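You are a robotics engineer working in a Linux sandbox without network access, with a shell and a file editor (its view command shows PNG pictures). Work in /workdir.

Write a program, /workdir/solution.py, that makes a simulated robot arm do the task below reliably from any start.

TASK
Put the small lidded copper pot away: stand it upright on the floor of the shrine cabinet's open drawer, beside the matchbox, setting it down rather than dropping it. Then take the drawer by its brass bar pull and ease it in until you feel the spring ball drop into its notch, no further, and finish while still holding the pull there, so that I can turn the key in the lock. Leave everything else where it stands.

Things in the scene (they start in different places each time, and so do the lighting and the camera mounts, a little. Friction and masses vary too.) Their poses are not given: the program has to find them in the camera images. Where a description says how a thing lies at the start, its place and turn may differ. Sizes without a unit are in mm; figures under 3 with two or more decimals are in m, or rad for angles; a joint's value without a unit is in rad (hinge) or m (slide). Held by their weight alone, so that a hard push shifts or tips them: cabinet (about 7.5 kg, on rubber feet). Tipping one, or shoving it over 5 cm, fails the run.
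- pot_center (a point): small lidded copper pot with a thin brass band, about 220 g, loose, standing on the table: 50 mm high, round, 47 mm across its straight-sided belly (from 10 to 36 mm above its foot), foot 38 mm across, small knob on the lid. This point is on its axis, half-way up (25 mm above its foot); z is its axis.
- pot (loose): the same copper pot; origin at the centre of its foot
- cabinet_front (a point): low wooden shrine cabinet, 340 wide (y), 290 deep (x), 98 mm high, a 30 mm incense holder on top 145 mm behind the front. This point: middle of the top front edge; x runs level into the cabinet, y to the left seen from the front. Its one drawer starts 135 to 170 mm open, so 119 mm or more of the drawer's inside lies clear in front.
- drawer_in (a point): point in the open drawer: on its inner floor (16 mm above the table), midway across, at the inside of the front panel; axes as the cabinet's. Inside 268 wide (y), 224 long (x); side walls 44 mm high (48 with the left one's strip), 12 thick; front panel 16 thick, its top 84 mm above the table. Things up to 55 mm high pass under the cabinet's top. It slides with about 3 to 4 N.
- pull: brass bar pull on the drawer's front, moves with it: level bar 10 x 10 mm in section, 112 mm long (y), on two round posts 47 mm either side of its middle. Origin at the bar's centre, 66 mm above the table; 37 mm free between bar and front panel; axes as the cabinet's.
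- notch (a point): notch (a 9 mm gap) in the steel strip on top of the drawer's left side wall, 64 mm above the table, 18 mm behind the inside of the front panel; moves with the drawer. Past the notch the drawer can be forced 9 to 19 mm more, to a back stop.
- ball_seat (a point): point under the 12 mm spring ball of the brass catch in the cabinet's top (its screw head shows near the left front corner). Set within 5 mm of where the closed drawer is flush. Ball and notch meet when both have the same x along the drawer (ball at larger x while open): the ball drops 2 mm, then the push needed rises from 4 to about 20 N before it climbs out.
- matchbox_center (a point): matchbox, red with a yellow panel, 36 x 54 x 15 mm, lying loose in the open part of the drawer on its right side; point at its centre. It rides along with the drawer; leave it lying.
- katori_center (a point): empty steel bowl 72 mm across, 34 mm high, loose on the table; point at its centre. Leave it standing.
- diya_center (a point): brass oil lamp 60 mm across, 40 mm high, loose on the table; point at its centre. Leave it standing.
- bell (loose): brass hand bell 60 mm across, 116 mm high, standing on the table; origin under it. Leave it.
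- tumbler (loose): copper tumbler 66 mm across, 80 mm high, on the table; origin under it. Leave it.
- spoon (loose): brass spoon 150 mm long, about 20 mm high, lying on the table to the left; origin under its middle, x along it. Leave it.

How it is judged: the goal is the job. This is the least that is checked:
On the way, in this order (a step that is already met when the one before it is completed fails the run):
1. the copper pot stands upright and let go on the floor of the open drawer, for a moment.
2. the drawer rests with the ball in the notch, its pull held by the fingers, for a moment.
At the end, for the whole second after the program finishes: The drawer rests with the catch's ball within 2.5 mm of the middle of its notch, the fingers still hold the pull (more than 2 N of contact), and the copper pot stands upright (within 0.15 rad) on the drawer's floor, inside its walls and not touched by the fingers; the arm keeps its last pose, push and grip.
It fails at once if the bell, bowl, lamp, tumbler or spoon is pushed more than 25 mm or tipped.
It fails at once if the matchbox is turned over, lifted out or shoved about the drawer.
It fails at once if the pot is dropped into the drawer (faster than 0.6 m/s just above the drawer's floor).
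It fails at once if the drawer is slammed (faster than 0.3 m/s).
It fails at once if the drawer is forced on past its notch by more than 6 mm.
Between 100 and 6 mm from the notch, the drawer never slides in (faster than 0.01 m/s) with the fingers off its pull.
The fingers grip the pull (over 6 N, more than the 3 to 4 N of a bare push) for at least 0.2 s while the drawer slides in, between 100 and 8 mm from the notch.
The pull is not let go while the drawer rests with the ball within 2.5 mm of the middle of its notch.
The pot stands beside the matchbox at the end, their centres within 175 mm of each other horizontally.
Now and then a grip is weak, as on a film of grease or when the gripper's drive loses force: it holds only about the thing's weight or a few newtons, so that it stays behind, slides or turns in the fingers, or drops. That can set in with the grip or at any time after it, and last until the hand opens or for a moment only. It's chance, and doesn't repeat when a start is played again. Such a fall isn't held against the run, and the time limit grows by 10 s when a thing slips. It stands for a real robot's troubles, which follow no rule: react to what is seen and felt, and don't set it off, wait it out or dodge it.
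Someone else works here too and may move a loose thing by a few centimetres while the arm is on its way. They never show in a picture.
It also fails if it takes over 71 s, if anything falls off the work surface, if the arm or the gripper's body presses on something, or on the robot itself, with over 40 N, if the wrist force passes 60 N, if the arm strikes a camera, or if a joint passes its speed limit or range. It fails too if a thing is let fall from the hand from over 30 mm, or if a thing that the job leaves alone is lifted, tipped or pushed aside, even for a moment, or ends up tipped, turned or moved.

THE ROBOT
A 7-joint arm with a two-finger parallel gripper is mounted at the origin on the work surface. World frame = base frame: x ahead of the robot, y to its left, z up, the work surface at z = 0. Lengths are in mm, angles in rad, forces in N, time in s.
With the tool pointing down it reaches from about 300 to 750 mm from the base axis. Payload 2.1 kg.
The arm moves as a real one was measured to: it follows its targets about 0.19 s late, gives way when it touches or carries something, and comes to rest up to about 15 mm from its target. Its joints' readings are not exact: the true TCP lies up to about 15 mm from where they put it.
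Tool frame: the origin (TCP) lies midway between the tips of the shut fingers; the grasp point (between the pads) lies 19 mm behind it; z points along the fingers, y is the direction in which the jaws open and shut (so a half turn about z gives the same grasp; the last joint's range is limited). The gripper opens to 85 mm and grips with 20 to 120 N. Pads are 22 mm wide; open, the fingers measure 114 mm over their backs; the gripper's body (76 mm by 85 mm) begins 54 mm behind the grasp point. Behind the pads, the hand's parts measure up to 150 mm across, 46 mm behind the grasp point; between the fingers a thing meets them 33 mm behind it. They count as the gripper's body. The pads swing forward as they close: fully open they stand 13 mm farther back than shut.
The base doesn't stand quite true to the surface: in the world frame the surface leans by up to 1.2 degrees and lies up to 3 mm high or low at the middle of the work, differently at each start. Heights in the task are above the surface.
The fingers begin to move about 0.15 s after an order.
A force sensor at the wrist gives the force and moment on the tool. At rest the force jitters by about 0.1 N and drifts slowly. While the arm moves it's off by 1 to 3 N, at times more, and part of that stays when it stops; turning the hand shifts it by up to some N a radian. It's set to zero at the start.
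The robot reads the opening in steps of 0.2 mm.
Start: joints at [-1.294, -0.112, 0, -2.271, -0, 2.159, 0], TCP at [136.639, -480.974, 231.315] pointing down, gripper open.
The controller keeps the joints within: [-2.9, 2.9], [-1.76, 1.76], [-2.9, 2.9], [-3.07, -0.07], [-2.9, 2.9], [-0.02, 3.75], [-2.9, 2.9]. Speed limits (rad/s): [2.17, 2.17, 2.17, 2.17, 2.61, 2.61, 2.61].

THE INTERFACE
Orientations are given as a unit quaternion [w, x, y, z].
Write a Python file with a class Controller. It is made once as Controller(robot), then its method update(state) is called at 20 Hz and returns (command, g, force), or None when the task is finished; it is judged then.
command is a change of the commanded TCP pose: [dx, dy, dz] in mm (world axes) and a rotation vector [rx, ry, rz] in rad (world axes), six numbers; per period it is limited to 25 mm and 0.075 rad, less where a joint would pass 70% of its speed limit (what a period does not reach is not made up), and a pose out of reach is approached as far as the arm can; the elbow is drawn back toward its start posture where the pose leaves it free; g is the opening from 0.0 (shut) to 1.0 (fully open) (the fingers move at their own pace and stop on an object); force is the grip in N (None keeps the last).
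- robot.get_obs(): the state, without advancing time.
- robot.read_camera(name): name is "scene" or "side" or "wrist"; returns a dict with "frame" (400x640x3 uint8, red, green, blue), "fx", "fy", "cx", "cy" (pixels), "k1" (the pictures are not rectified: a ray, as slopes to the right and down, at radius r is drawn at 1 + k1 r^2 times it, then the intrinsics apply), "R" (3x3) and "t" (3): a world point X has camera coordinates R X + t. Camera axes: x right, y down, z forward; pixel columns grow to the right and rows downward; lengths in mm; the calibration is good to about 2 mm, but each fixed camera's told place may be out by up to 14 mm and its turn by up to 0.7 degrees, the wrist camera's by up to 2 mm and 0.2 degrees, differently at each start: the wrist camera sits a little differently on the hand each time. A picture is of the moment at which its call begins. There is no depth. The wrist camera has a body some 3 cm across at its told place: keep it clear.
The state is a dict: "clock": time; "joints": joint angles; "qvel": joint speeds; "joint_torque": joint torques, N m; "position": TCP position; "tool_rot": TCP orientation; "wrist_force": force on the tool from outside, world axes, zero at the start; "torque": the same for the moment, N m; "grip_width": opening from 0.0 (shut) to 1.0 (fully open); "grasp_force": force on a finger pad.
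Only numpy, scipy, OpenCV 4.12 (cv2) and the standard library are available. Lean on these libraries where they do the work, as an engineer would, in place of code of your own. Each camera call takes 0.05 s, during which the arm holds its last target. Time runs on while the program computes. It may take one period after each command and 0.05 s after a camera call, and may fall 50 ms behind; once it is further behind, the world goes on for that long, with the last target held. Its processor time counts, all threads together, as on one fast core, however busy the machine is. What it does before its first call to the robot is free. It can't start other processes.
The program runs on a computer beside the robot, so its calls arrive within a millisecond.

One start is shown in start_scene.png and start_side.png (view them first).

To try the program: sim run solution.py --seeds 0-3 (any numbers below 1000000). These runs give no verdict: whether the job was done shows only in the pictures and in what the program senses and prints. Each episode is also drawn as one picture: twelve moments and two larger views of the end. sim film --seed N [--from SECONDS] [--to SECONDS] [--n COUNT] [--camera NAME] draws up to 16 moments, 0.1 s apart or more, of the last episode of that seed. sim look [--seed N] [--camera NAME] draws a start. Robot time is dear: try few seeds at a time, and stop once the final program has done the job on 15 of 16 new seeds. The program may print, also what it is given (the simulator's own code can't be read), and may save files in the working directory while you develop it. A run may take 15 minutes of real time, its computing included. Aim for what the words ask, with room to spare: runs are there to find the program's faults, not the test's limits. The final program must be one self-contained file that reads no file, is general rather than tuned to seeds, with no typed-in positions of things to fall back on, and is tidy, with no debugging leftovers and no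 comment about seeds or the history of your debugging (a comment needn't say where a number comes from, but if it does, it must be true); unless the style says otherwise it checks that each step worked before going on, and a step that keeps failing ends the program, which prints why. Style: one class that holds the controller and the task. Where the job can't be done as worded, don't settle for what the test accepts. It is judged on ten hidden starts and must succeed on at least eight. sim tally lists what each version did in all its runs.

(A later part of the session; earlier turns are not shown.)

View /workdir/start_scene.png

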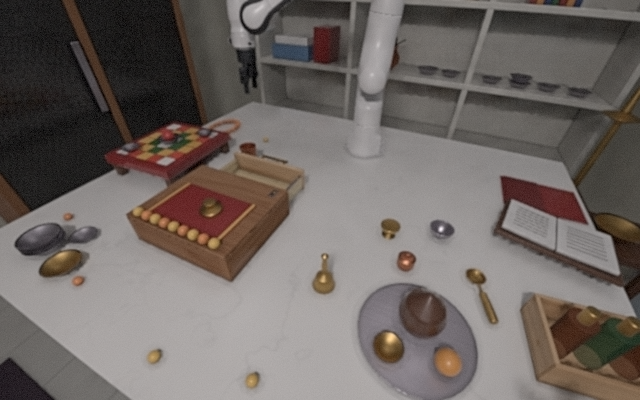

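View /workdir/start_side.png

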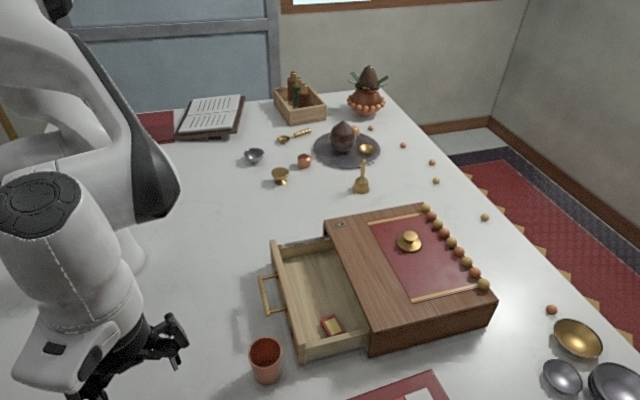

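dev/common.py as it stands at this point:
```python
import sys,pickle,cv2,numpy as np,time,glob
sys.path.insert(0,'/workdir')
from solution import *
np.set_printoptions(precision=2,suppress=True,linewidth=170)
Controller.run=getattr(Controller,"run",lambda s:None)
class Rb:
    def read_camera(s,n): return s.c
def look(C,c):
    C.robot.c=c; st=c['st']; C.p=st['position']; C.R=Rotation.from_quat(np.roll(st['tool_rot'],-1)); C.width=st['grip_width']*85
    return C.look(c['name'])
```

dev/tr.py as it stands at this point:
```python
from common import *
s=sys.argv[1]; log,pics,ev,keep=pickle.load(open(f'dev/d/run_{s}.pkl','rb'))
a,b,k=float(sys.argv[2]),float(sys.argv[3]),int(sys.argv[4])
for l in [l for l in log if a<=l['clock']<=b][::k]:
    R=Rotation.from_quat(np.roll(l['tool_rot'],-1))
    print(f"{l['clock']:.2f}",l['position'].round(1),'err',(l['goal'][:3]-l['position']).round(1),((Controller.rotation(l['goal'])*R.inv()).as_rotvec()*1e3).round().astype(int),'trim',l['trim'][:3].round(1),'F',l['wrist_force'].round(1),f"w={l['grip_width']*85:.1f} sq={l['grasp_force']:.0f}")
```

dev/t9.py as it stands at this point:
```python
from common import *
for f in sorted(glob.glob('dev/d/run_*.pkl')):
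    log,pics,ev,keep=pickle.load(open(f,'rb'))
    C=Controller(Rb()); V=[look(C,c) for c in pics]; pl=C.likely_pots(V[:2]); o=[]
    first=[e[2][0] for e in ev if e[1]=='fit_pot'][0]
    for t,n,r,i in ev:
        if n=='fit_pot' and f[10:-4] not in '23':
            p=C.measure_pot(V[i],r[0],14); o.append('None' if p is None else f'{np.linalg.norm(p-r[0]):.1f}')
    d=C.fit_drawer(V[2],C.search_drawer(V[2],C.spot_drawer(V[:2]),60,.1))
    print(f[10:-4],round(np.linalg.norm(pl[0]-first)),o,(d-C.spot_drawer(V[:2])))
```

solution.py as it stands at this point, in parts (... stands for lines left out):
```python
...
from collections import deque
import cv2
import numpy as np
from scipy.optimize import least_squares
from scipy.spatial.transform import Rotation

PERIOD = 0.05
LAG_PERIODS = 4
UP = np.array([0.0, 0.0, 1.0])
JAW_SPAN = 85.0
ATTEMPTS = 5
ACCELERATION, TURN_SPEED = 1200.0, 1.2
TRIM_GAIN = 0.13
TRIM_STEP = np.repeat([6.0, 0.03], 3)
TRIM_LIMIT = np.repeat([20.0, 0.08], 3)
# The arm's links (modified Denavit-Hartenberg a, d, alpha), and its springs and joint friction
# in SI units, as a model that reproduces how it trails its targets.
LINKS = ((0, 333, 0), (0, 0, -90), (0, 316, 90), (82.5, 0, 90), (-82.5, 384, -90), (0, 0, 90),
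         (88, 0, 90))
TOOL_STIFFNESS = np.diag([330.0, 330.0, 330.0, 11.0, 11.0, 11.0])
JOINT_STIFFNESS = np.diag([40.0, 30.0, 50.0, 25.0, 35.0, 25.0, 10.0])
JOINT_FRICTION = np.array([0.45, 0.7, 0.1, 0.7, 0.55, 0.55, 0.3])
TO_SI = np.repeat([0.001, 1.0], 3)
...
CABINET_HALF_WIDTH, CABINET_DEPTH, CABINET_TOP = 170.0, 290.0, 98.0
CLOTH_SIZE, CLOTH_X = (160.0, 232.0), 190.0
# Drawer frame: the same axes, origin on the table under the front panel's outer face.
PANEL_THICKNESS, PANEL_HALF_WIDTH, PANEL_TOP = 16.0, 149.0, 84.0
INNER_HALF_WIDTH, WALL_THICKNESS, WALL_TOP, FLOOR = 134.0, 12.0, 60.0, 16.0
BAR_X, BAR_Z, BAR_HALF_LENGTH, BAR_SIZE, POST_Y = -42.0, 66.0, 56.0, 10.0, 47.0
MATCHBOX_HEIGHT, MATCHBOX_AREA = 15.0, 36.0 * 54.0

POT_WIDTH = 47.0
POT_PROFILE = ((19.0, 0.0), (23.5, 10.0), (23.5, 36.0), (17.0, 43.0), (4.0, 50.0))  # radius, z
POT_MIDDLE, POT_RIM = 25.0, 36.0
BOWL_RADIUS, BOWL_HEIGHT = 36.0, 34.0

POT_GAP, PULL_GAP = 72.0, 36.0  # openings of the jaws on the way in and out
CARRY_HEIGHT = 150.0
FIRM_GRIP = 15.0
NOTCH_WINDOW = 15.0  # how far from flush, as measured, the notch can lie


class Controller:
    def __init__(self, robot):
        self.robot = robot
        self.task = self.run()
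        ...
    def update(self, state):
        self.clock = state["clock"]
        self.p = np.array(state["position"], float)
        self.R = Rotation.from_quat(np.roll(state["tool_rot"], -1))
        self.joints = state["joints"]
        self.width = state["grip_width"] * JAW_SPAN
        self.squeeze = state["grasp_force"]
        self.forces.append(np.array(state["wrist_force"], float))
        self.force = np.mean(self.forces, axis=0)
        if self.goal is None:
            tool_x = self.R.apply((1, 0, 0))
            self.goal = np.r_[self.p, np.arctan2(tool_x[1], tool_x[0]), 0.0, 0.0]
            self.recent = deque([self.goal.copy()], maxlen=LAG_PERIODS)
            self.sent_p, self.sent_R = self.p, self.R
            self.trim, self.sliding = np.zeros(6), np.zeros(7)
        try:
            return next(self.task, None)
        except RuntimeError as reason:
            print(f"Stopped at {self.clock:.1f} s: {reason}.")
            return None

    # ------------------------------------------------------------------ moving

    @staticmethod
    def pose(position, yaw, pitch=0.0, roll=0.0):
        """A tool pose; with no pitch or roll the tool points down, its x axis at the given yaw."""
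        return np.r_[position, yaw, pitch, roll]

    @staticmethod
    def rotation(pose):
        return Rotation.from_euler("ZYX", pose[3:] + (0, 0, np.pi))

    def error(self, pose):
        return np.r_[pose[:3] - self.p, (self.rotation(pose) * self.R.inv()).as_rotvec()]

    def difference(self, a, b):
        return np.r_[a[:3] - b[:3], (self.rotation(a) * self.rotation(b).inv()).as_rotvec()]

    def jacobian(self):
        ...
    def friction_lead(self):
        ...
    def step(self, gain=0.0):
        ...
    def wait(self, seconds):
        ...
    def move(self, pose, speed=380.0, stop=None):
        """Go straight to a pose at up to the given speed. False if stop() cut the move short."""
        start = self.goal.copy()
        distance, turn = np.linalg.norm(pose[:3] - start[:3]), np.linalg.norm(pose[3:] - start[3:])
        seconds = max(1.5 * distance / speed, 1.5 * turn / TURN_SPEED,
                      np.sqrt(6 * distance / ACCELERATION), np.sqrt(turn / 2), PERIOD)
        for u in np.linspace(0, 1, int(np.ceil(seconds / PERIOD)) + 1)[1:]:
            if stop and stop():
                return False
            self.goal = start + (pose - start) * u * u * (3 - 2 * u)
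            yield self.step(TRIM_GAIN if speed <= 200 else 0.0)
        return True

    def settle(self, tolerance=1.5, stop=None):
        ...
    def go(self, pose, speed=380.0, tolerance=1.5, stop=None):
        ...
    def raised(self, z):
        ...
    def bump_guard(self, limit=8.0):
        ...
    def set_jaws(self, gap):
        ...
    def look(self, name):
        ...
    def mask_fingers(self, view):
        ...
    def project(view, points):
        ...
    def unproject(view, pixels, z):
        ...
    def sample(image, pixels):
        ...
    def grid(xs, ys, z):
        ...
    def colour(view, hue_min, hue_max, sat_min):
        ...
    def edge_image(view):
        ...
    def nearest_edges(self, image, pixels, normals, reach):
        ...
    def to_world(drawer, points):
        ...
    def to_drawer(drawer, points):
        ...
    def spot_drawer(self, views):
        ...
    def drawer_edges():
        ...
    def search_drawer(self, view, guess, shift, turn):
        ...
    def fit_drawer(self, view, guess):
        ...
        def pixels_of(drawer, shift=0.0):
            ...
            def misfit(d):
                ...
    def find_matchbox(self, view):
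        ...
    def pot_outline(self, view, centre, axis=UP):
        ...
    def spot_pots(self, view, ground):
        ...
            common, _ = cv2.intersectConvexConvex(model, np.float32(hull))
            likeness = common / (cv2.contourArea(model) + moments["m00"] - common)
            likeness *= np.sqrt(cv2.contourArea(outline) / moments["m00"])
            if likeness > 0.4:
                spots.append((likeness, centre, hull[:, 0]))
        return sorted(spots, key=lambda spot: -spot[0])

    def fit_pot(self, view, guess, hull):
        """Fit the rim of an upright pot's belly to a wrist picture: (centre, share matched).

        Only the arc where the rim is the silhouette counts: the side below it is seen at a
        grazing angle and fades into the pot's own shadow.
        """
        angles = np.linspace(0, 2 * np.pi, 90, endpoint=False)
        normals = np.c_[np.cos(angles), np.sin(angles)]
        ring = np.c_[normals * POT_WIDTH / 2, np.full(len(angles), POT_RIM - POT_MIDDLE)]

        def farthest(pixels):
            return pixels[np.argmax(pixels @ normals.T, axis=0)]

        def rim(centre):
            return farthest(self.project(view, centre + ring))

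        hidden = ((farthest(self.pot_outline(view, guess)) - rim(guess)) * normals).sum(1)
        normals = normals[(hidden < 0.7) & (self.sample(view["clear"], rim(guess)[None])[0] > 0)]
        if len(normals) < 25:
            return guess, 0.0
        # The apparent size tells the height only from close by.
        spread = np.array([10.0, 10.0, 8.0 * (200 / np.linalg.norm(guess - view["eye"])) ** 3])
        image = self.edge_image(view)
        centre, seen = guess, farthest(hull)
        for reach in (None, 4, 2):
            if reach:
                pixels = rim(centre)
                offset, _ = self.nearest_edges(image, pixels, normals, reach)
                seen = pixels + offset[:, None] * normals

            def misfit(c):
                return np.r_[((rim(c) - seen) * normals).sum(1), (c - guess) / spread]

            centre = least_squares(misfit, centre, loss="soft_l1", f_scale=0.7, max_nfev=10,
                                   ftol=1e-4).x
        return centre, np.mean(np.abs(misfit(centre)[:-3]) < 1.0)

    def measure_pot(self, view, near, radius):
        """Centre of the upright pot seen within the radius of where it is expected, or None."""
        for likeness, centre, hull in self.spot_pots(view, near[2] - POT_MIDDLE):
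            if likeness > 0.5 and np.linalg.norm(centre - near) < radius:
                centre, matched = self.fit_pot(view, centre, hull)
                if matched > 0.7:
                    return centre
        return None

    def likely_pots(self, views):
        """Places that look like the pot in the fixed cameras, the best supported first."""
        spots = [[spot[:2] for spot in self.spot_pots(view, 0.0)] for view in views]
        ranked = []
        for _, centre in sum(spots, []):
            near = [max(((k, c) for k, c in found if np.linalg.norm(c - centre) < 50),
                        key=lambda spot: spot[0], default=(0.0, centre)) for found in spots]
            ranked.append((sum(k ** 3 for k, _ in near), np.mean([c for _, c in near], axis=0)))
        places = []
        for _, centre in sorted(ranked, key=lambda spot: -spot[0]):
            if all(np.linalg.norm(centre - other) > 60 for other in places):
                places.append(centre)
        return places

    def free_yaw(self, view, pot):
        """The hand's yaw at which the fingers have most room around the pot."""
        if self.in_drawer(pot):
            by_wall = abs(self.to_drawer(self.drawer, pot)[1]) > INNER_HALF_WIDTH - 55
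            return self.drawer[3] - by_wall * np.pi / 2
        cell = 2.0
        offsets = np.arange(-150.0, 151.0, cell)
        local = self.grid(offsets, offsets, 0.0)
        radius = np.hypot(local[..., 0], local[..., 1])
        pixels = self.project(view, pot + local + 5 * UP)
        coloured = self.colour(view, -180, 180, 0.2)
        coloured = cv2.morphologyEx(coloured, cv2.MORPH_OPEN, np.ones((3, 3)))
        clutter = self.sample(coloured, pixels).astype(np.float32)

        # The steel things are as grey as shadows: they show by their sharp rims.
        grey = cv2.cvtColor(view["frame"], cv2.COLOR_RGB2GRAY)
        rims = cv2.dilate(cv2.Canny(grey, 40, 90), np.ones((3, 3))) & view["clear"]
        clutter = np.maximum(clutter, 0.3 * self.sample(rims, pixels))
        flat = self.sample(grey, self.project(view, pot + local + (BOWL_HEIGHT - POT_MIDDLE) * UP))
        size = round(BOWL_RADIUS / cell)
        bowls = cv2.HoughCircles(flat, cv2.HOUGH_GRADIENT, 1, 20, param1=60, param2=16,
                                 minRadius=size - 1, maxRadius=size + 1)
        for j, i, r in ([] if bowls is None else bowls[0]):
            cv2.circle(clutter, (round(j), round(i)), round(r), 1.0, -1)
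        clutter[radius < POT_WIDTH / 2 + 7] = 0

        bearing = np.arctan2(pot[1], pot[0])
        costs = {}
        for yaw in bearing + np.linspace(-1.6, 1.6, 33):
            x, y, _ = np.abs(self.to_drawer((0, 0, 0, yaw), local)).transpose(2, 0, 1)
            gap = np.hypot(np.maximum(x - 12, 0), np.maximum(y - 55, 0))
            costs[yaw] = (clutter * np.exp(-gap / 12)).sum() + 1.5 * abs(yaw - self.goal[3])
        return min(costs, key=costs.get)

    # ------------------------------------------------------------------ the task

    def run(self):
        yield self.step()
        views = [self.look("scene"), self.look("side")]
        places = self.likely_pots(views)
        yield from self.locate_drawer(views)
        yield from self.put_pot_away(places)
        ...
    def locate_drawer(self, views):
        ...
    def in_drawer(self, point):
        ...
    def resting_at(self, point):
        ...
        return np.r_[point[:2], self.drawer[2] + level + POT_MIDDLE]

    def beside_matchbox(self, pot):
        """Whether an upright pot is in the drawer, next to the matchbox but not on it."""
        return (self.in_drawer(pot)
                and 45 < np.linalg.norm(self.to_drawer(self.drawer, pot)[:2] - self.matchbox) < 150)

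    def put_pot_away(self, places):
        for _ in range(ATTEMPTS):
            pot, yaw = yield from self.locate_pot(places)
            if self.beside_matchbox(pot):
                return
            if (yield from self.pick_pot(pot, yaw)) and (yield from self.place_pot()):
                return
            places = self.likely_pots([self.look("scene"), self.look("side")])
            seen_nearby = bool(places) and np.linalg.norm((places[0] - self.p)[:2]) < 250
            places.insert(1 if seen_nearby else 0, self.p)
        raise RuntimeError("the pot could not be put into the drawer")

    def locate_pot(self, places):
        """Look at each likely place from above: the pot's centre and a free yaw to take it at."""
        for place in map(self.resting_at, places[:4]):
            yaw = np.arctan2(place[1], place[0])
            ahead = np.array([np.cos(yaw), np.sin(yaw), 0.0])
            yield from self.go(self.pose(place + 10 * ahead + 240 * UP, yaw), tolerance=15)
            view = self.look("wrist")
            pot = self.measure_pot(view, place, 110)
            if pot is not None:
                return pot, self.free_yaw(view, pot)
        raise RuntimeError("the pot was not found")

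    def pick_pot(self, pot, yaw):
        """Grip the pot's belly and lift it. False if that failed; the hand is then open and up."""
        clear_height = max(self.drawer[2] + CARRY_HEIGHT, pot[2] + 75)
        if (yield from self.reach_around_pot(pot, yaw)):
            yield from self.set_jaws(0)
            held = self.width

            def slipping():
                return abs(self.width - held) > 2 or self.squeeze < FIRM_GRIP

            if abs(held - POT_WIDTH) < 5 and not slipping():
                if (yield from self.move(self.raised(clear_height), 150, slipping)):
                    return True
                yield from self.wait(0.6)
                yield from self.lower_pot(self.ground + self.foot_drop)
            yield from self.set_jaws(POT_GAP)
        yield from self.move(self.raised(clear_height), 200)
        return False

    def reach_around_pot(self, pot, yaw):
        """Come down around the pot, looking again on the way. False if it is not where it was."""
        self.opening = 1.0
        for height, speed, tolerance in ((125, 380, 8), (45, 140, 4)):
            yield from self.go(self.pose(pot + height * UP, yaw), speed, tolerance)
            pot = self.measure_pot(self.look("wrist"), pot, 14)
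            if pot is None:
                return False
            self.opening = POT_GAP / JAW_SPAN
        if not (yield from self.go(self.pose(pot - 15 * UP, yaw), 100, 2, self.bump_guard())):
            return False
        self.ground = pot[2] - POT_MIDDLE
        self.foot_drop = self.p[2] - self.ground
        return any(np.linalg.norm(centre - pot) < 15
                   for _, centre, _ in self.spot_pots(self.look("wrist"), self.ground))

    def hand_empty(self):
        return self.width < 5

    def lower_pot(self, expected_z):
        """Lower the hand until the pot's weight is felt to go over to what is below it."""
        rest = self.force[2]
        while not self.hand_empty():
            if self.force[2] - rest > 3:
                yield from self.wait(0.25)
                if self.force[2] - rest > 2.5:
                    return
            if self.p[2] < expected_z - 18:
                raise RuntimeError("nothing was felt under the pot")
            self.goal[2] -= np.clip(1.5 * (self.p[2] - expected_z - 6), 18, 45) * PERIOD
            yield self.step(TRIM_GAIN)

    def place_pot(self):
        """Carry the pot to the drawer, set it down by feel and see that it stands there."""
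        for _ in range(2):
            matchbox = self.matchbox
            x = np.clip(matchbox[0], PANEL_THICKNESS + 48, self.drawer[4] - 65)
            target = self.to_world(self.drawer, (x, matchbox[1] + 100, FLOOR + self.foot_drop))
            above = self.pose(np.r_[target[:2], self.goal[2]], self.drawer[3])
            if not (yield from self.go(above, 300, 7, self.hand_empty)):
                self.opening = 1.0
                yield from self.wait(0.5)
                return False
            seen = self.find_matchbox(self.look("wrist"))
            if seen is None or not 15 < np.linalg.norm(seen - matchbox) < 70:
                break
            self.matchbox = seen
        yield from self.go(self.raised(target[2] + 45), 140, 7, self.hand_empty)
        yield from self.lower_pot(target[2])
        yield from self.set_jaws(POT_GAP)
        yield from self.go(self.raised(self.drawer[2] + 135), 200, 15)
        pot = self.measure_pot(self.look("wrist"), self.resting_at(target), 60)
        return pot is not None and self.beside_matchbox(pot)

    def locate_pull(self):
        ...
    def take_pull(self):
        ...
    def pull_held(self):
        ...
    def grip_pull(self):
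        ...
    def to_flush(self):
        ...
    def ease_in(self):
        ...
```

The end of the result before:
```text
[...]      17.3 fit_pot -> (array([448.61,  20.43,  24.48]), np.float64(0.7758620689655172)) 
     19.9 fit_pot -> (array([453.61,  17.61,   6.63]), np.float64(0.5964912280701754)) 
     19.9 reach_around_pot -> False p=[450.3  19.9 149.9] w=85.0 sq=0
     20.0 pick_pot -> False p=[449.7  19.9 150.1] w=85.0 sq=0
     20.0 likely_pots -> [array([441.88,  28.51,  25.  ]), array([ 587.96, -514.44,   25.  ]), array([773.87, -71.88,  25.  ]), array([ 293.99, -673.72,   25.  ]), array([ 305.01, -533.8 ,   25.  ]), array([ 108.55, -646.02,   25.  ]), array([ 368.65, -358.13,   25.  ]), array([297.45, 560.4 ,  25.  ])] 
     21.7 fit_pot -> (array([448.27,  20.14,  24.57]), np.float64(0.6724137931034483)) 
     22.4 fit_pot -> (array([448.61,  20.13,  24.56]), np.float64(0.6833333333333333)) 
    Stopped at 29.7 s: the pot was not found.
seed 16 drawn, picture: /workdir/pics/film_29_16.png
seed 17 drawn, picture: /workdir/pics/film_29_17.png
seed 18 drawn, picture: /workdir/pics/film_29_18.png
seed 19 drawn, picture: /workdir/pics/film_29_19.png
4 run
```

```bash
cd /workdir; cat > dev/t10.py <<'E'
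from common import *
rows=[]
for s in (16,17,18,19):
    log,pics,ev,keep=pickle.load(open(f'dev/d/run_{s}.pkl','rb'))
    t0=[e[0] for e in ev if e[1]=='place_pot'][0]; r=[]
    for t,n,res,i in [e for e in ev if e[1]=='fit_pot' and e[0]>t0][:4]:
        C=Controller(Rb()); v=look(C,pics[i]); m=C.project(v,res[0])-80; k=3
        r.append(cv2.warpAffine(v['frame'][...,::-1].copy(),np.float32([[k,0,-k*m[0]],[0,k,-k*m[1]]]),(480,480),flags=cv2.INTER_CUBIC))
    while len(r)<4: r.append(r[0]*0)
    rows.append(np.hstack(r))
cv2.imwrite('m.png',np.vstack(rows))
E
python3 dev/t10.py; for s in 16 17 18 19; do cp dev/d/run_$s.pkl dev/d/ly_$s.pkl; done; python3 dev/tr.py 19 12.5 15.3 2
```

View /workdir/m.png

```text
12.51 [355.3 408.9 140.2] err [-2.8 -1.1  9.1] [1 0 0] trim [-4.3  2.5  4.1] F [-0.2 -1.3 -1.8] w=45.3 sq=42
12.61 [353.7 408.9 145.9] err [ 0.2 -4.5  3.4] [  0   0 -14] trim [-4.3  2.5  4.1] F [-0.8 -1.3 -2.2] w=45.3 sq=42
12.71 [353.1 409.4 148.6] err [  3.7 -11.6   0.6] [ -2   1 -37] trim [-4.3  2.5  4.1] F [-0.8 -0.8 -1.7] w=45.3 sq=42
12.81 [352.6 406.8 148.4] err [  8.3 -18.5   0.9] [ -1  -1 -63] trim [-4.3  2.5  4.1] F [-0.4 -0.4 -2.3] w=45.3 sq=42
12.91 [353.8 400.8 146.8] err [ 12.5 -24.8   2.5] [  2  -4 -88] trim [-4.3  2.5  4.1] F [-0.7 -0.6 -2.8] w=45.3 sq=42
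13.01 [357.  392.3 145.4] err [ 15.7 -31.1   3.9] [   3   -5 -112] trim [-4.3  2.5  4.1] F [-1.1 -1.6 -2.5] w=45.3 sq=42
13.11 [361.9 381.5 144.8] err [ 18.1 -37.2   4.5] [   5   -6 -134] trim [-4.3  2.5  4.1] F [-1.  -0.1 -3.4] w=45.3 sq=42
13.21 [368.5 367.7 144.7] err [ 19.9 -42.6   4.6] [   5   -6 -154] trim [-4.3  2.5  4.1] F [-0.5 -0.2 -2. ] w=45.3 sq=42
13.31 [376.4 351.1 144.9] err [ 21.1 -46.9   4.4] [   5   -7 -171] trim [-4.3  2.5  4.1] F [-1.4 -0.  -3.1] w=45.3 sq=42
13.41 [385.1 332.  145.1] err [ 22.1 -50.3   4.1] [   6   -7 -186] trim [-4.3  2.5  4.1] F [-1.8 -0.2 -1.8] w=45.3 sq=42
13.51 [394.4 311.  145.4] err [ 23.2 -53.1   3.9] [   6   -7 -199] trim [-4.3  2.5  4.1] F [-0.  -0.5 -2.2] w=45.3 sq=42
13.61 [404.  288.4 145.6] err [ 24.4 -55.4   3.7] [   5   -8 -210] trim [-4.3  2.5  4.1] F [-2.2 -0.9 -3. ] w=45.3 sq=42
13.71 [413.8 264.4 145.9] err [ 25.9 -57.4   3.4] [   3   -9 -219] trim [-4.3  2.5  4.1] F [-1.1 -0.9 -1.9] w=45.3 sq=42
13.81 [423.9 239.5 146.1] err [ 27.3 -59.1   3.1] [   1   -9 -226] trim [-4.3  2.5  4.1] F [-0.7 -1.1 -3.2] w=45.3 sq=42
13.91 [434.1 213.9 146.4] err [ 28.8 -60.5   2.8] [  -1   -9 -232] trim [-4.3  2.5  4.1] F [-0.3 -0.7 -3. ] w=45.3 sq=42
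14.01 [444.5 187.9 146.8] err [ 30.2 -61.7   2.5] [  -3   -8 -236] trim [-4.3  2.5  4.1] F [-1.2 -1.2 -2.5] w=45.3 sq=42
14.11 [455.  161.3 147. ] err [ 31.6 -62.4   2.3] [  -5   -7 -239] trim [-4.3  2.5  4.1] F [-1.   0.1 -2.4] w=45.3 sq=42
14.21 [464.2 134.  147.2] err [ 34.1 -62.1   2.1] [  -6   -5 -239] trim [-4.3  2.5  4.1] F [-1.2 -0.6 -2.5] w=45.3 sq=42
14.31 [475.  107.2 148. ] err [ 35.  -61.9   1.3] [  -6   -2 -238] trim [-4.3  2.5  4.1] F [-1.2 -0.6 -0.3] w=51.1 sq=0
14.41 [487.7  80.2 150.4] err [ 33.5 -60.8  -1.2] [  -3    3 -235] trim [-4.3  2.5  4.1] F [-1.5 -1.1 -0.1] w=46.9 sq=0
14.51 [499.5  52.9 152.7] err [ 32.6 -58.5  -3.4] [  -1    3 -228] trim [-4.3  2.5  4.1] F [-0.9 -0.7  0.7] w=32.1 sq=0
14.61 [510.5  26.3 154. ] err [ 31.9 -55.8  -4.7] [  -1    3 -219] trim [-4.3  2.5  4.1] F [-0.5  0.4 -0.2] w=17.1 sq=0
14.71 [520.7   0.9 154.3] err [ 26.7 -41.8  -5.1] [  -2    3 -170] trim [-4.3  2.5  4.1] F [-1.1  0.1 -0.5] w=2.1 sq=0
14.81 [530.3 -22.9 154.2] err [ 17.1 -17.9  -5. ] [ -2   3 -85] trim [-4.3  2.5  4.1] F [-1.  -1.5  0.7] w=0.0 sq=0
14.91 [537.3 -40.2 153.4] err [10.1 -0.6 -4.1] [  0   1 -35] trim [-4.3  2.5  4.1] F [-0.3 -2.2  1.1] w=6.0 sq=0
15.01 [540.5 -46.8 151.8] err [ 6.8  6.  -2.5] [  2  -1 -14] trim [-4.3  2.5  4.1] F [-0.5 -1.3  0.1] w=20.6 sq=0
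15.11 [541.9 -46.  150.6] err [ 5.5  5.1 -1.4] [ 2 -3 -8] trim [-4.3  2.5  4.1] F [-0.5 -0.6 -0.1] w=35.6 sq=0
15.21 [542.5 -42.7 150.2] err [4.1 2.4 0. ] [ 2 -4 -8] trim [-4.3  2.5  4.1] F [-1.3  0.2 -0.1] w=50.5 sq=0
```

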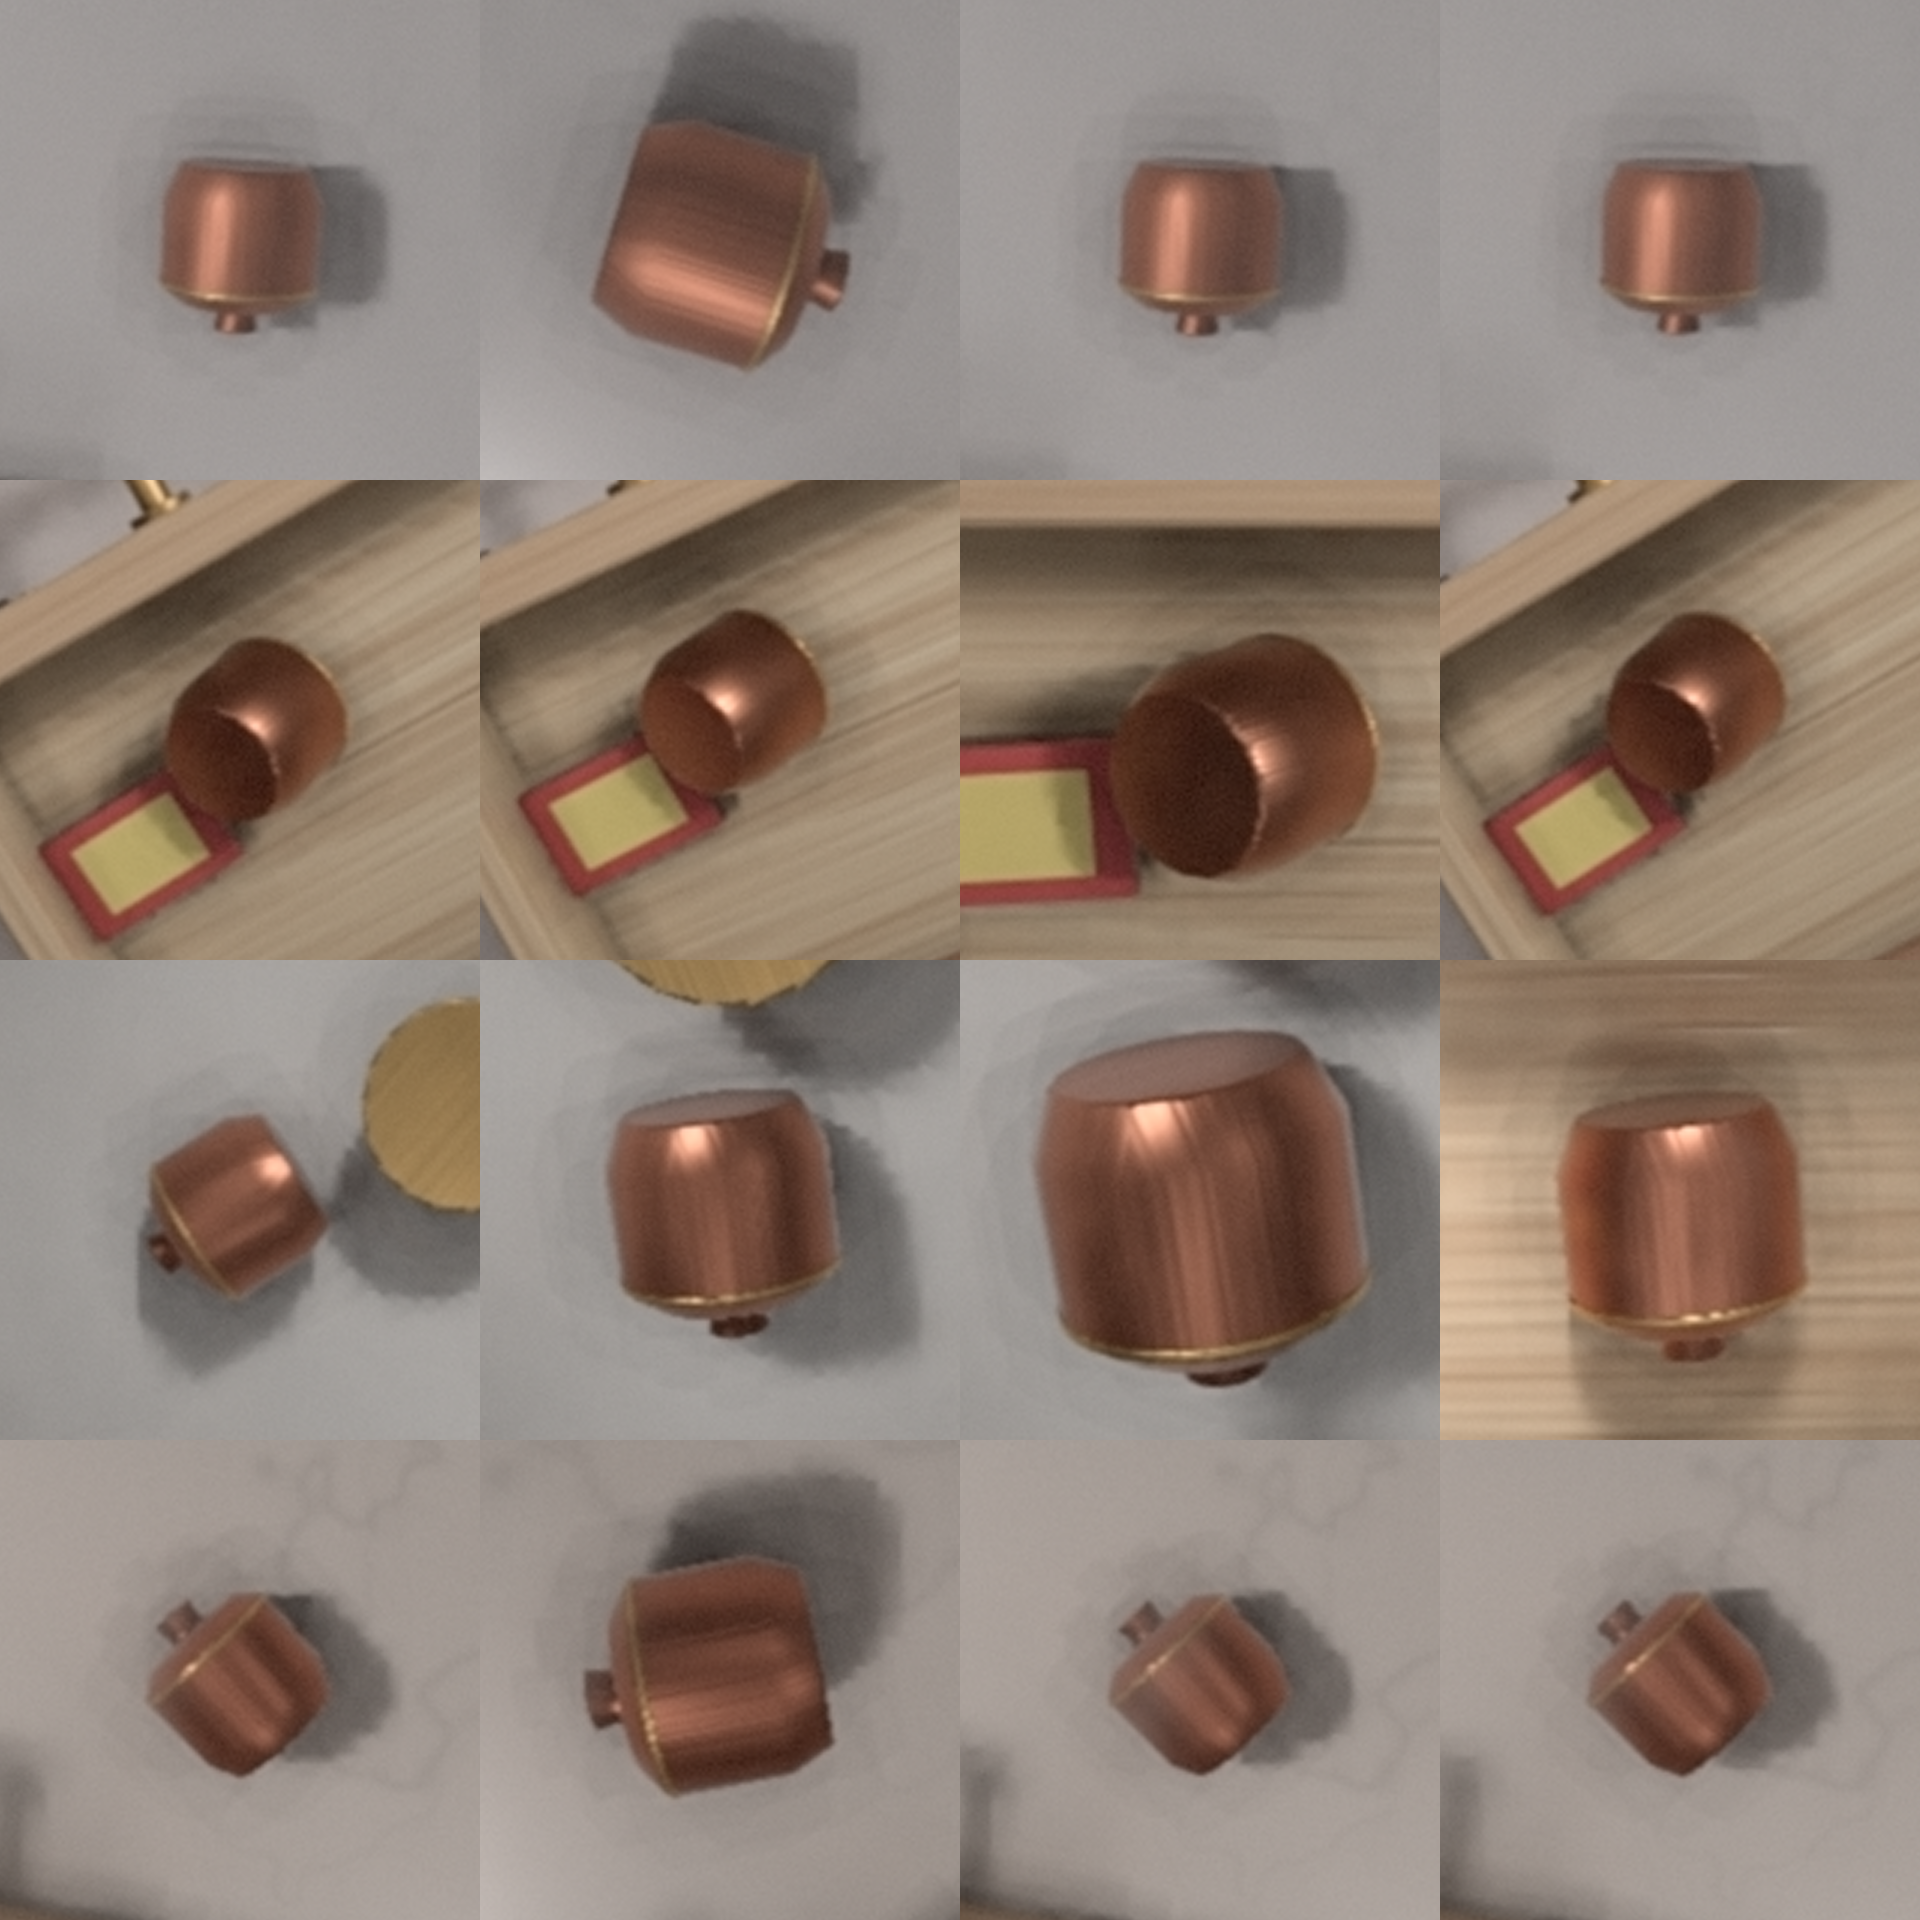

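```bash
cd /workdir; python3 - <<'E'
s=open('solution.py').read()
def rep(a,b):
    global s
    assert s.count(a)==1,(a,s.count(a)); s=s.replace(a,b)
def between(a,b,new):
    global s
    i=s.index(a); j=s.index(b,i) if b else len(s); s=s[:i]+new+s[j:]
rep("(17.0, 43.0), (4.0, 50.0))","(17.0, 41.0), (6.5, 50.0))")
rep('''BOWL_RADIUS,''','''FALLEN_SLOPES = (0.0, -0.88)  # of its axis: lying on its belly, or on its rim and knob
BOWL_RADIUS,''') if s.count('BOWL_RADIUS,')==1 else 1/0
rep('''FIRM_GRIP = 15.0
''','''RIGHTING_PITCH = 1.15  # leaves a lying pot so near upright that it settles onto its foot
FIRM_GRIP = 15.0
''')
rep('''        distance, turn = np.linalg.norm(pose[:3] - start[:3]), np.linalg.norm(pose[3:] - start[3:])
''','''        distance, swing = np.linalg.norm(pose[:3] - start[:3]), bearing(pose) - bearing(start)
        turn = max(np.linalg.norm(pose[3:] - start[3:]), abs(pose[3] - start[3] - swing))
'''.replace("bearing(","self.bearing("))
rep('''    def error(self''','''    @staticmethod
    def bearing(point):
        return np.arctan2(point[1], point[0])

    def error(self''')
rep("np.arctan2(tool_x[1], tool_x[0])","self.bearing(tool_x)")
rep('''        bearing = np.arctan2(pot[1], pot[0])
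        costs = {}
        for yaw in bearing +''','''        costs = {}
        for yaw in self.bearing(pot) +''')
rep("def fit_pot(","def fit_upright(")
between('    def measure_pot','    def likely_pots','''    def fit_fallen(self, view, guess, hull):
        """Match a fallen pot's silhouette to a blob: (centre, axis, misfit in mm)."""
        angles = np.linspace(0, 2 * np.pi, 72, endpoint=False)
        normals = np.c_[np.cos(angles), np.sin(angles)]
        axes = [np.r_[np.cos(slope) * heading, np.sin(slope)]
                for slope in FALLEN_SLOPES for heading in normals]
        gaps = np.array([(hull @ normals.T).max(0)
                         - (self.pot_outline(view, guess, axis) @ normals.T).max(0)
                         for axis in axes])
        shifts, squares = np.linalg.lstsq(np.c_[normals, np.ones(len(angles))], gaps.T,
                                          rcond=None)[:2]
        best = np.argmin(squares)
        centre = self.unproject(view, self.project(view, guess) + shifts[:2, best], guess[2])[0]
        misfit = np.sqrt(squares[best] / len(angles) + (shifts[2, best] / 3) ** 2)
        return centre, axes[best], misfit * np.linalg.norm(guess - view["eye"]) / view["fx"]

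    def measure_pot(self, view, near, radius):
        """The pot's centre and axis, if it is within the radius of a point; else (None, None)."""
        for likeness, guess, hull in self.spot_pots(view, near[2] - POT_MIDDLE):
            if likeness > 0.5 and np.linalg.norm(guess - near) < radius:
                centre, matched = self.fit_upright(view, guess, hull)
                if matched > 0.9:
                    return centre, UP
                fallen_centre, axis, misfit = self.fit_fallen(view, guess, hull)
                if misfit < 1.0:
                    return fallen_centre, axis
        return None, None

''')
rep('''    # ------------------------------------------------------------------ the task
''','''    def free_patch(self, views):
        """A clear place on the table for the pot and, level behind it, the hand: (point, yaw)."""
        maps = []
        for view in views:
            edges = cv2.Canny(cv2.cvtColor(view["frame"], cv2.COLOR_RGB2GRAY), 60, 140)
            busy = cv2.dilate(edges & 1 | self.colour(view, -180, 180, 0.2), np.ones((5, 5)))
            maps.append(1 - busy)
        lane = self.grid(np.arange(-90.0, 280.0, 6.0), np.arange(-96.0, 97.0, 6.0), 0.0)
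        options = []
        for radius in (340, 390, 440):
            for bearing in np.arange(-1.0, 1.3, 0.1):
                point = np.array([radius * np.cos(bearing), radius * np.sin(bearing), 0.0])
                for yaw in (bearing - np.pi / 2, bearing + np.pi / 2):
                    points = self.to_world(np.r_[point, yaw], lane)
                    clear = [self.sample(m, self.project(v, points)) for v, m in zip(views, maps)]
                    way = np.linalg.norm(point - self.p) / 300 + abs(yaw - self.goal[3])
                    options.append((np.mean(1 - np.maximum(*clear)) + 0.002 * way, point, yaw))
        return min(options, key=lambda option: option[0])[1:]

    # ------------------------------------------------------------------ the task
''')
between('    def put_pot_away','    def hand_empty','''    def put_pot_away(self, places):
        for _ in range(ATTEMPTS):
            pot, axis, yaw = yield from self.locate_pot(places)
            upright = axis is UP
            if upright and self.beside_matchbox(pot):
                return
            if (yield from self.pick_pot(pot, upright, yaw)):
                if not upright:
                    yield from self.stand_pot_up()
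                elif (yield from self.place_pot()):
                    return
            places = self.likely_pots([self.look("scene"), self.look("side")])
            seen_nearby = bool(places) and np.linalg.norm((places[0] - self.p)[:2]) < 250
            places.insert(1 if seen_nearby else 0, self.p)
        raise RuntimeError("the pot could not be put into the drawer")

    def locate_pot(self, places):
        """Look at each likely place from above: the pot's centre and axis, and a yaw to grip it."""
        for place in map(self.resting_at, places[:4]):
            bearing = self.bearing(place)
            ahead = np.array([np.cos(bearing), np.sin(bearing), 0.0])
            yield from self.go(self.pose(place + 10 * ahead + 240 * UP, bearing), tolerance=15)
            view = self.look("wrist")
            pot, axis = self.measure_pot(view, place, 110)
            if axis is UP:
                return pot, axis, self.free_yaw(view, pot)
            if axis is not None:
                # The camera goes on the lid's side, as nearly as the last joint's range allows.
                turn = self.bearing(self.to_drawer((0, 0, 0, bearing), -axis))
                return pot, axis, bearing + np.clip(turn, -2.65, 2.65)
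        raise RuntimeError("the pot was not found")

    def pick_pot(self, pot, upright, yaw):
        """Grip the pot's belly and lift it. False if that failed; the hand is then open and up."""
        clear_height = max(self.drawer[2] + CARRY_HEIGHT, pot[2] + 75)
        if (yield from self.reach_around_pot(pot, upright, yaw)):
            yield from self.set_jaws(0)
            held = self.width

            def slipping():
                return abs(self.width - held) > 2 or self.squeeze < FIRM_GRIP

            if abs(held - POT_WIDTH) < 6 and not slipping():
                if (yield from self.move(self.raised(clear_height), 150, slipping)):
                    return True
                yield from self.wait(0.6)
                yield from self.lower_pot(self.ground + self.foot_drop)
            yield from self.set_jaws(POT_GAP)
        yield from self.move(self.raised(clear_height), 200)
        return False

    def reach_around_pot(self, pot, upright, yaw):
        """Come down around the pot, looking again on the way. False if it is not as it was."""
        self.opening = 1.0
        for height, speed, tolerance in ((125, 380, 8), (45, 140, 4)):
            yield from self.go(self.pose(pot + height * UP, yaw), speed, tolerance)
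            pot, axis = self.measure_pot(self.look("wrist"), pot, 14)
            if pot is None or (axis is UP) != upright:
                return False
            self.opening = POT_GAP / JAW_SPAN
        if not (yield from self.go(self.pose(pot - 15 * UP, yaw), 100, 2, self.bump_guard())):
            return False
        self.ground = pot[2] - POT_MIDDLE
        self.foot_drop = self.p[2] - self.ground
        return any(np.linalg.norm(centre - pot) < 15
                   for _, centre, _ in self.spot_pots(self.look("wrist"), self.ground))

    def stand_pot_up(self):
        """Tip the hand until the fallen pot in it is foot down, and leave it on a clear patch."""
        point, yaw = self.free_patch([self.look("scene"), self.look("side")])
        above = np.r_[point[:2], self.goal[2]]
        touch = self.drawer[2] + POT_MIDDLE
        for pose in (self.pose(above, yaw), self.pose(above, yaw, RIGHTING_PITCH)):
            if not (yield from self.move(pose, 300, self.hand_empty)):
                break
        else:
            yield from self.go(self.raised(touch + 35), 140, 7, self.hand_empty)
            yield from self.lower_pot(touch)
        yield from self.set_jaws(JAW_SPAN)
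        yield from self.move(self.raised(above[2]), 200)
        yield from self.move(self.pose(self.goal[:3] + 40 * UP, self.goal[3]))

''')
rep('''        pot = self.measure_pot(self.look("wrist"), self.resting_at(target), 60)
        return pot is not None and self.beside_matchbox(pot)''','''        pot, axis = self.measure_pot(self.look("wrist"), self.resting_at(target), 60)
        return axis is UP and self.beside_matchbox(pot)''')
rep("ATTEMPTS = 5","ATTEMPTS = 6")
open('solution.py','w').write(s)
E
sed -i 's/fit_pot/fit_upright fit_fallen free_patch/' dev/tail.py
cat > dev/t11.py <<'E'
from common import *
for f in sorted(glob.glob('dev/d/run_*.pkl')):
    s=int(f[10:-4])
    if s<4: continue
    log,pics,ev,keep=pickle.load(open(f,'rb'))
    C=Controller(Rb()); V=[look(C,c) for c in pics]; o=[]
    for t,n,r,i in ev:
        if n=='fit_pot':
            near=r[0].copy(); 
            if r[1]<.9: near[2]=keep['drawer'][2]+25+16*(s==17 or t>33)
            sp=[x for x in C.spot_pots(V[i],near[2]-25) if np.linalg.norm(x[1]-near)<40]
            if not sp: o.append('-'); continue
            t0=time.process_time(); c,a,m=C.fit_fallen(V[i],*sp[0][1:]); dt=time.process_time()-t0
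            o.append(f"[{C.fit_upright(V[i],*sp[0][1:])[1]:.2f} {m:.2f}"+(f" az{np.degrees(C.bearing(a)):.0f} {a[2]:.1f} {c[:2].round()}]" if r[1]<.9 else "]"))
    C.goal=np.zeros(6); C.p=np.array([450,100,150.]); t0=time.process_time()
    print(s,*o,C.free_patch(V[:2]),round(dt,3),round(time.process_time()-t0,3))
E
python3 dev/t11.py
```

```text
10 [1.00 1.22] [1.00 1.39] [1.00 1.18] [1.00 1.31] (array([211.35, 266.33,   0.  ]), np.float64(-0.6707963267948971)) 0.093 0.208
11 [1.00 1.32] [1.00 1.16] [1.00 1.11] [1.00 1.53] [1.00 1.27] [1.00 1.08] [1.00 1.38] (array([236.88, 243.9 ,   0.  ]), np.float64(-0.770796326794897)) 0.065 0.172
12 [1.00 1.25] [1.00 1.16] [1.00 1.01] [1.00 1.39] (array([271.72, 279.77,   0.  ]), np.float64(2.3707963267948964)) 0.078 0.161
13 [1.00 1.53] [1.00 1.10] [1.00 1.03] [1.00 1.03] (array([154.22, 303.01,   0.  ]), np.float64(-0.4707963267948969)) 0.081 0.208
14 [1.00 1.44] [1.00 1.29] [0.98 1.08] [1.00 1.49] (array([321.88, 220.21,   0.  ]), np.float64(-0.9707963267948969)) 0.081 0.177
15 [1.00 1.34] [1.00 1.28] [1.00 1.02] [0.96 1.26] (array([298.38, 163.  ,   0.  ]), np.float64(2.070796326794896)) 0.077 0.172
16 [1.00 1.42] [1.00 1.37] [1.00 1.32] [1.00 1.04] [0.74 0.73 az0 0.0 [360.  21.]] [0.35 0.50 az0 0.0 [360.  22.]] [0.68 0.72 az0 0.0 [360.  21.]] [0.70 0.72 az0 0.0 [360.  21.]] [0.36 0.51 az0 0.0 [360.  22.]] [0.76 0.70 az0 0.0 [360.  21.]] [0.59 1.57 az90 -0.8 [354.  25.]] (array([211.35, 266.33,   0.  ]), np.float64(-0.6707963267948971)) 0.08 0.177
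17 [1.00 1.39] [1.00 1.46] [1.00 1.20] [0.62 1.94 az90 -0.8 [ 491. -318.]] [0.74 1.48 az115 0.0 [ 492. -318.]] [0.60 4.80 az75 -0.8 [ 491. -323.]] [0.70 1.65 az90 -0.8 [ 491. -317.]] [0.71 1.35 az95 -0.8 [ 491. -317.]] [0.67 3.11 az85 -0.8 [ 491. -319.]] [0.63 1.39 az95 -0.8 [ 492. -317.]] [0.63 1.34 az95 -0.8 [ 491. -317.]] (array([298.38, 163.  ,   0.  ]), np.float64(-1.070796326794897)) 0.079 0.176
18 [1.00 1.32] [1.00 1.21] [1.00 1.12] [1.00 1.13] [0.84 1.72 az-125 -0.8 [542. 112.]] [0.82 1.58 az35 -0.8 [548. 117.]] [0.82 1.37 az45 0.0 [547. 118.]] [0.60 1.37 az70 -0.8 [ 553. -162.]] [0.68 0.70 az-5 0.0 [ 559. -168.]] [0.69 0.68 az-5 0.0 [ 559. -168.]] [0.54 2.42 az55 -0.8 [ 549. -255.]] (array([236.88, 243.9 ,   0.  ]), np.float64(-0.770796326794897)) 0.066 0.172
19 [1.00 1.22] [1.00 1.17] [1.00 1.12] [0.78 0.71 az-135 0.0 [447.  18.]] [0.54 1.55 az140 -0.8 [448.  26.]] [0.67 0.72 az-135 0.0 [447.  18.]] [0.68 0.72 az-135 0.0 [447.  18.]] (array([211.35, 266.33,   0.  ]), np.float64(-0.6707963267948971)) 0.076 0.158
4 [1.00 1.20] [1.00 1.28] [1.00 1.10] [1.00 1.50] (array([236.88, 243.9 ,   0.  ]), np.float64(-0.770796326794897)) 0.065 0.157
5 [1.00 1.50] [1.00 1.60] [0.98 1.25] [1.00 1.40] (array([123.2 , 316.89,   0.  ]), np.float64(-0.37079632679489727)) 0.074 0.156
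6 [1.00 1.33] [1.00 1.41] [1.00 1.23] [1.00 1.38] (array([321.88, 220.21,   0.  ]), np.float64(-0.9707963267948969)) 0.063 0.158
7 [1.00 1.39] [1.00 1.29] [1.00 1.22] [1.00 1.32] (array([ 183.7, -286.1,    0. ]), np.float64(0.5707963267948966)) 0.078 0.174
8 [1.00 1.45] [1.00 1.28] [1.00 1.34] [1.00 1.19] [1.00 1.46] (array([154.22, 303.01,   0.  ]), np.float64(-0.4707963267948969)) 0.067 0.207
9 [1.00 1.35] [1.00 1.63] [1.00 1.26] [1.00 1.21] [1.00 1.62] (array([260.05, 219.03,   0.  ]), np.float64(-0.8707963267948968)) 0.108 0.206
```

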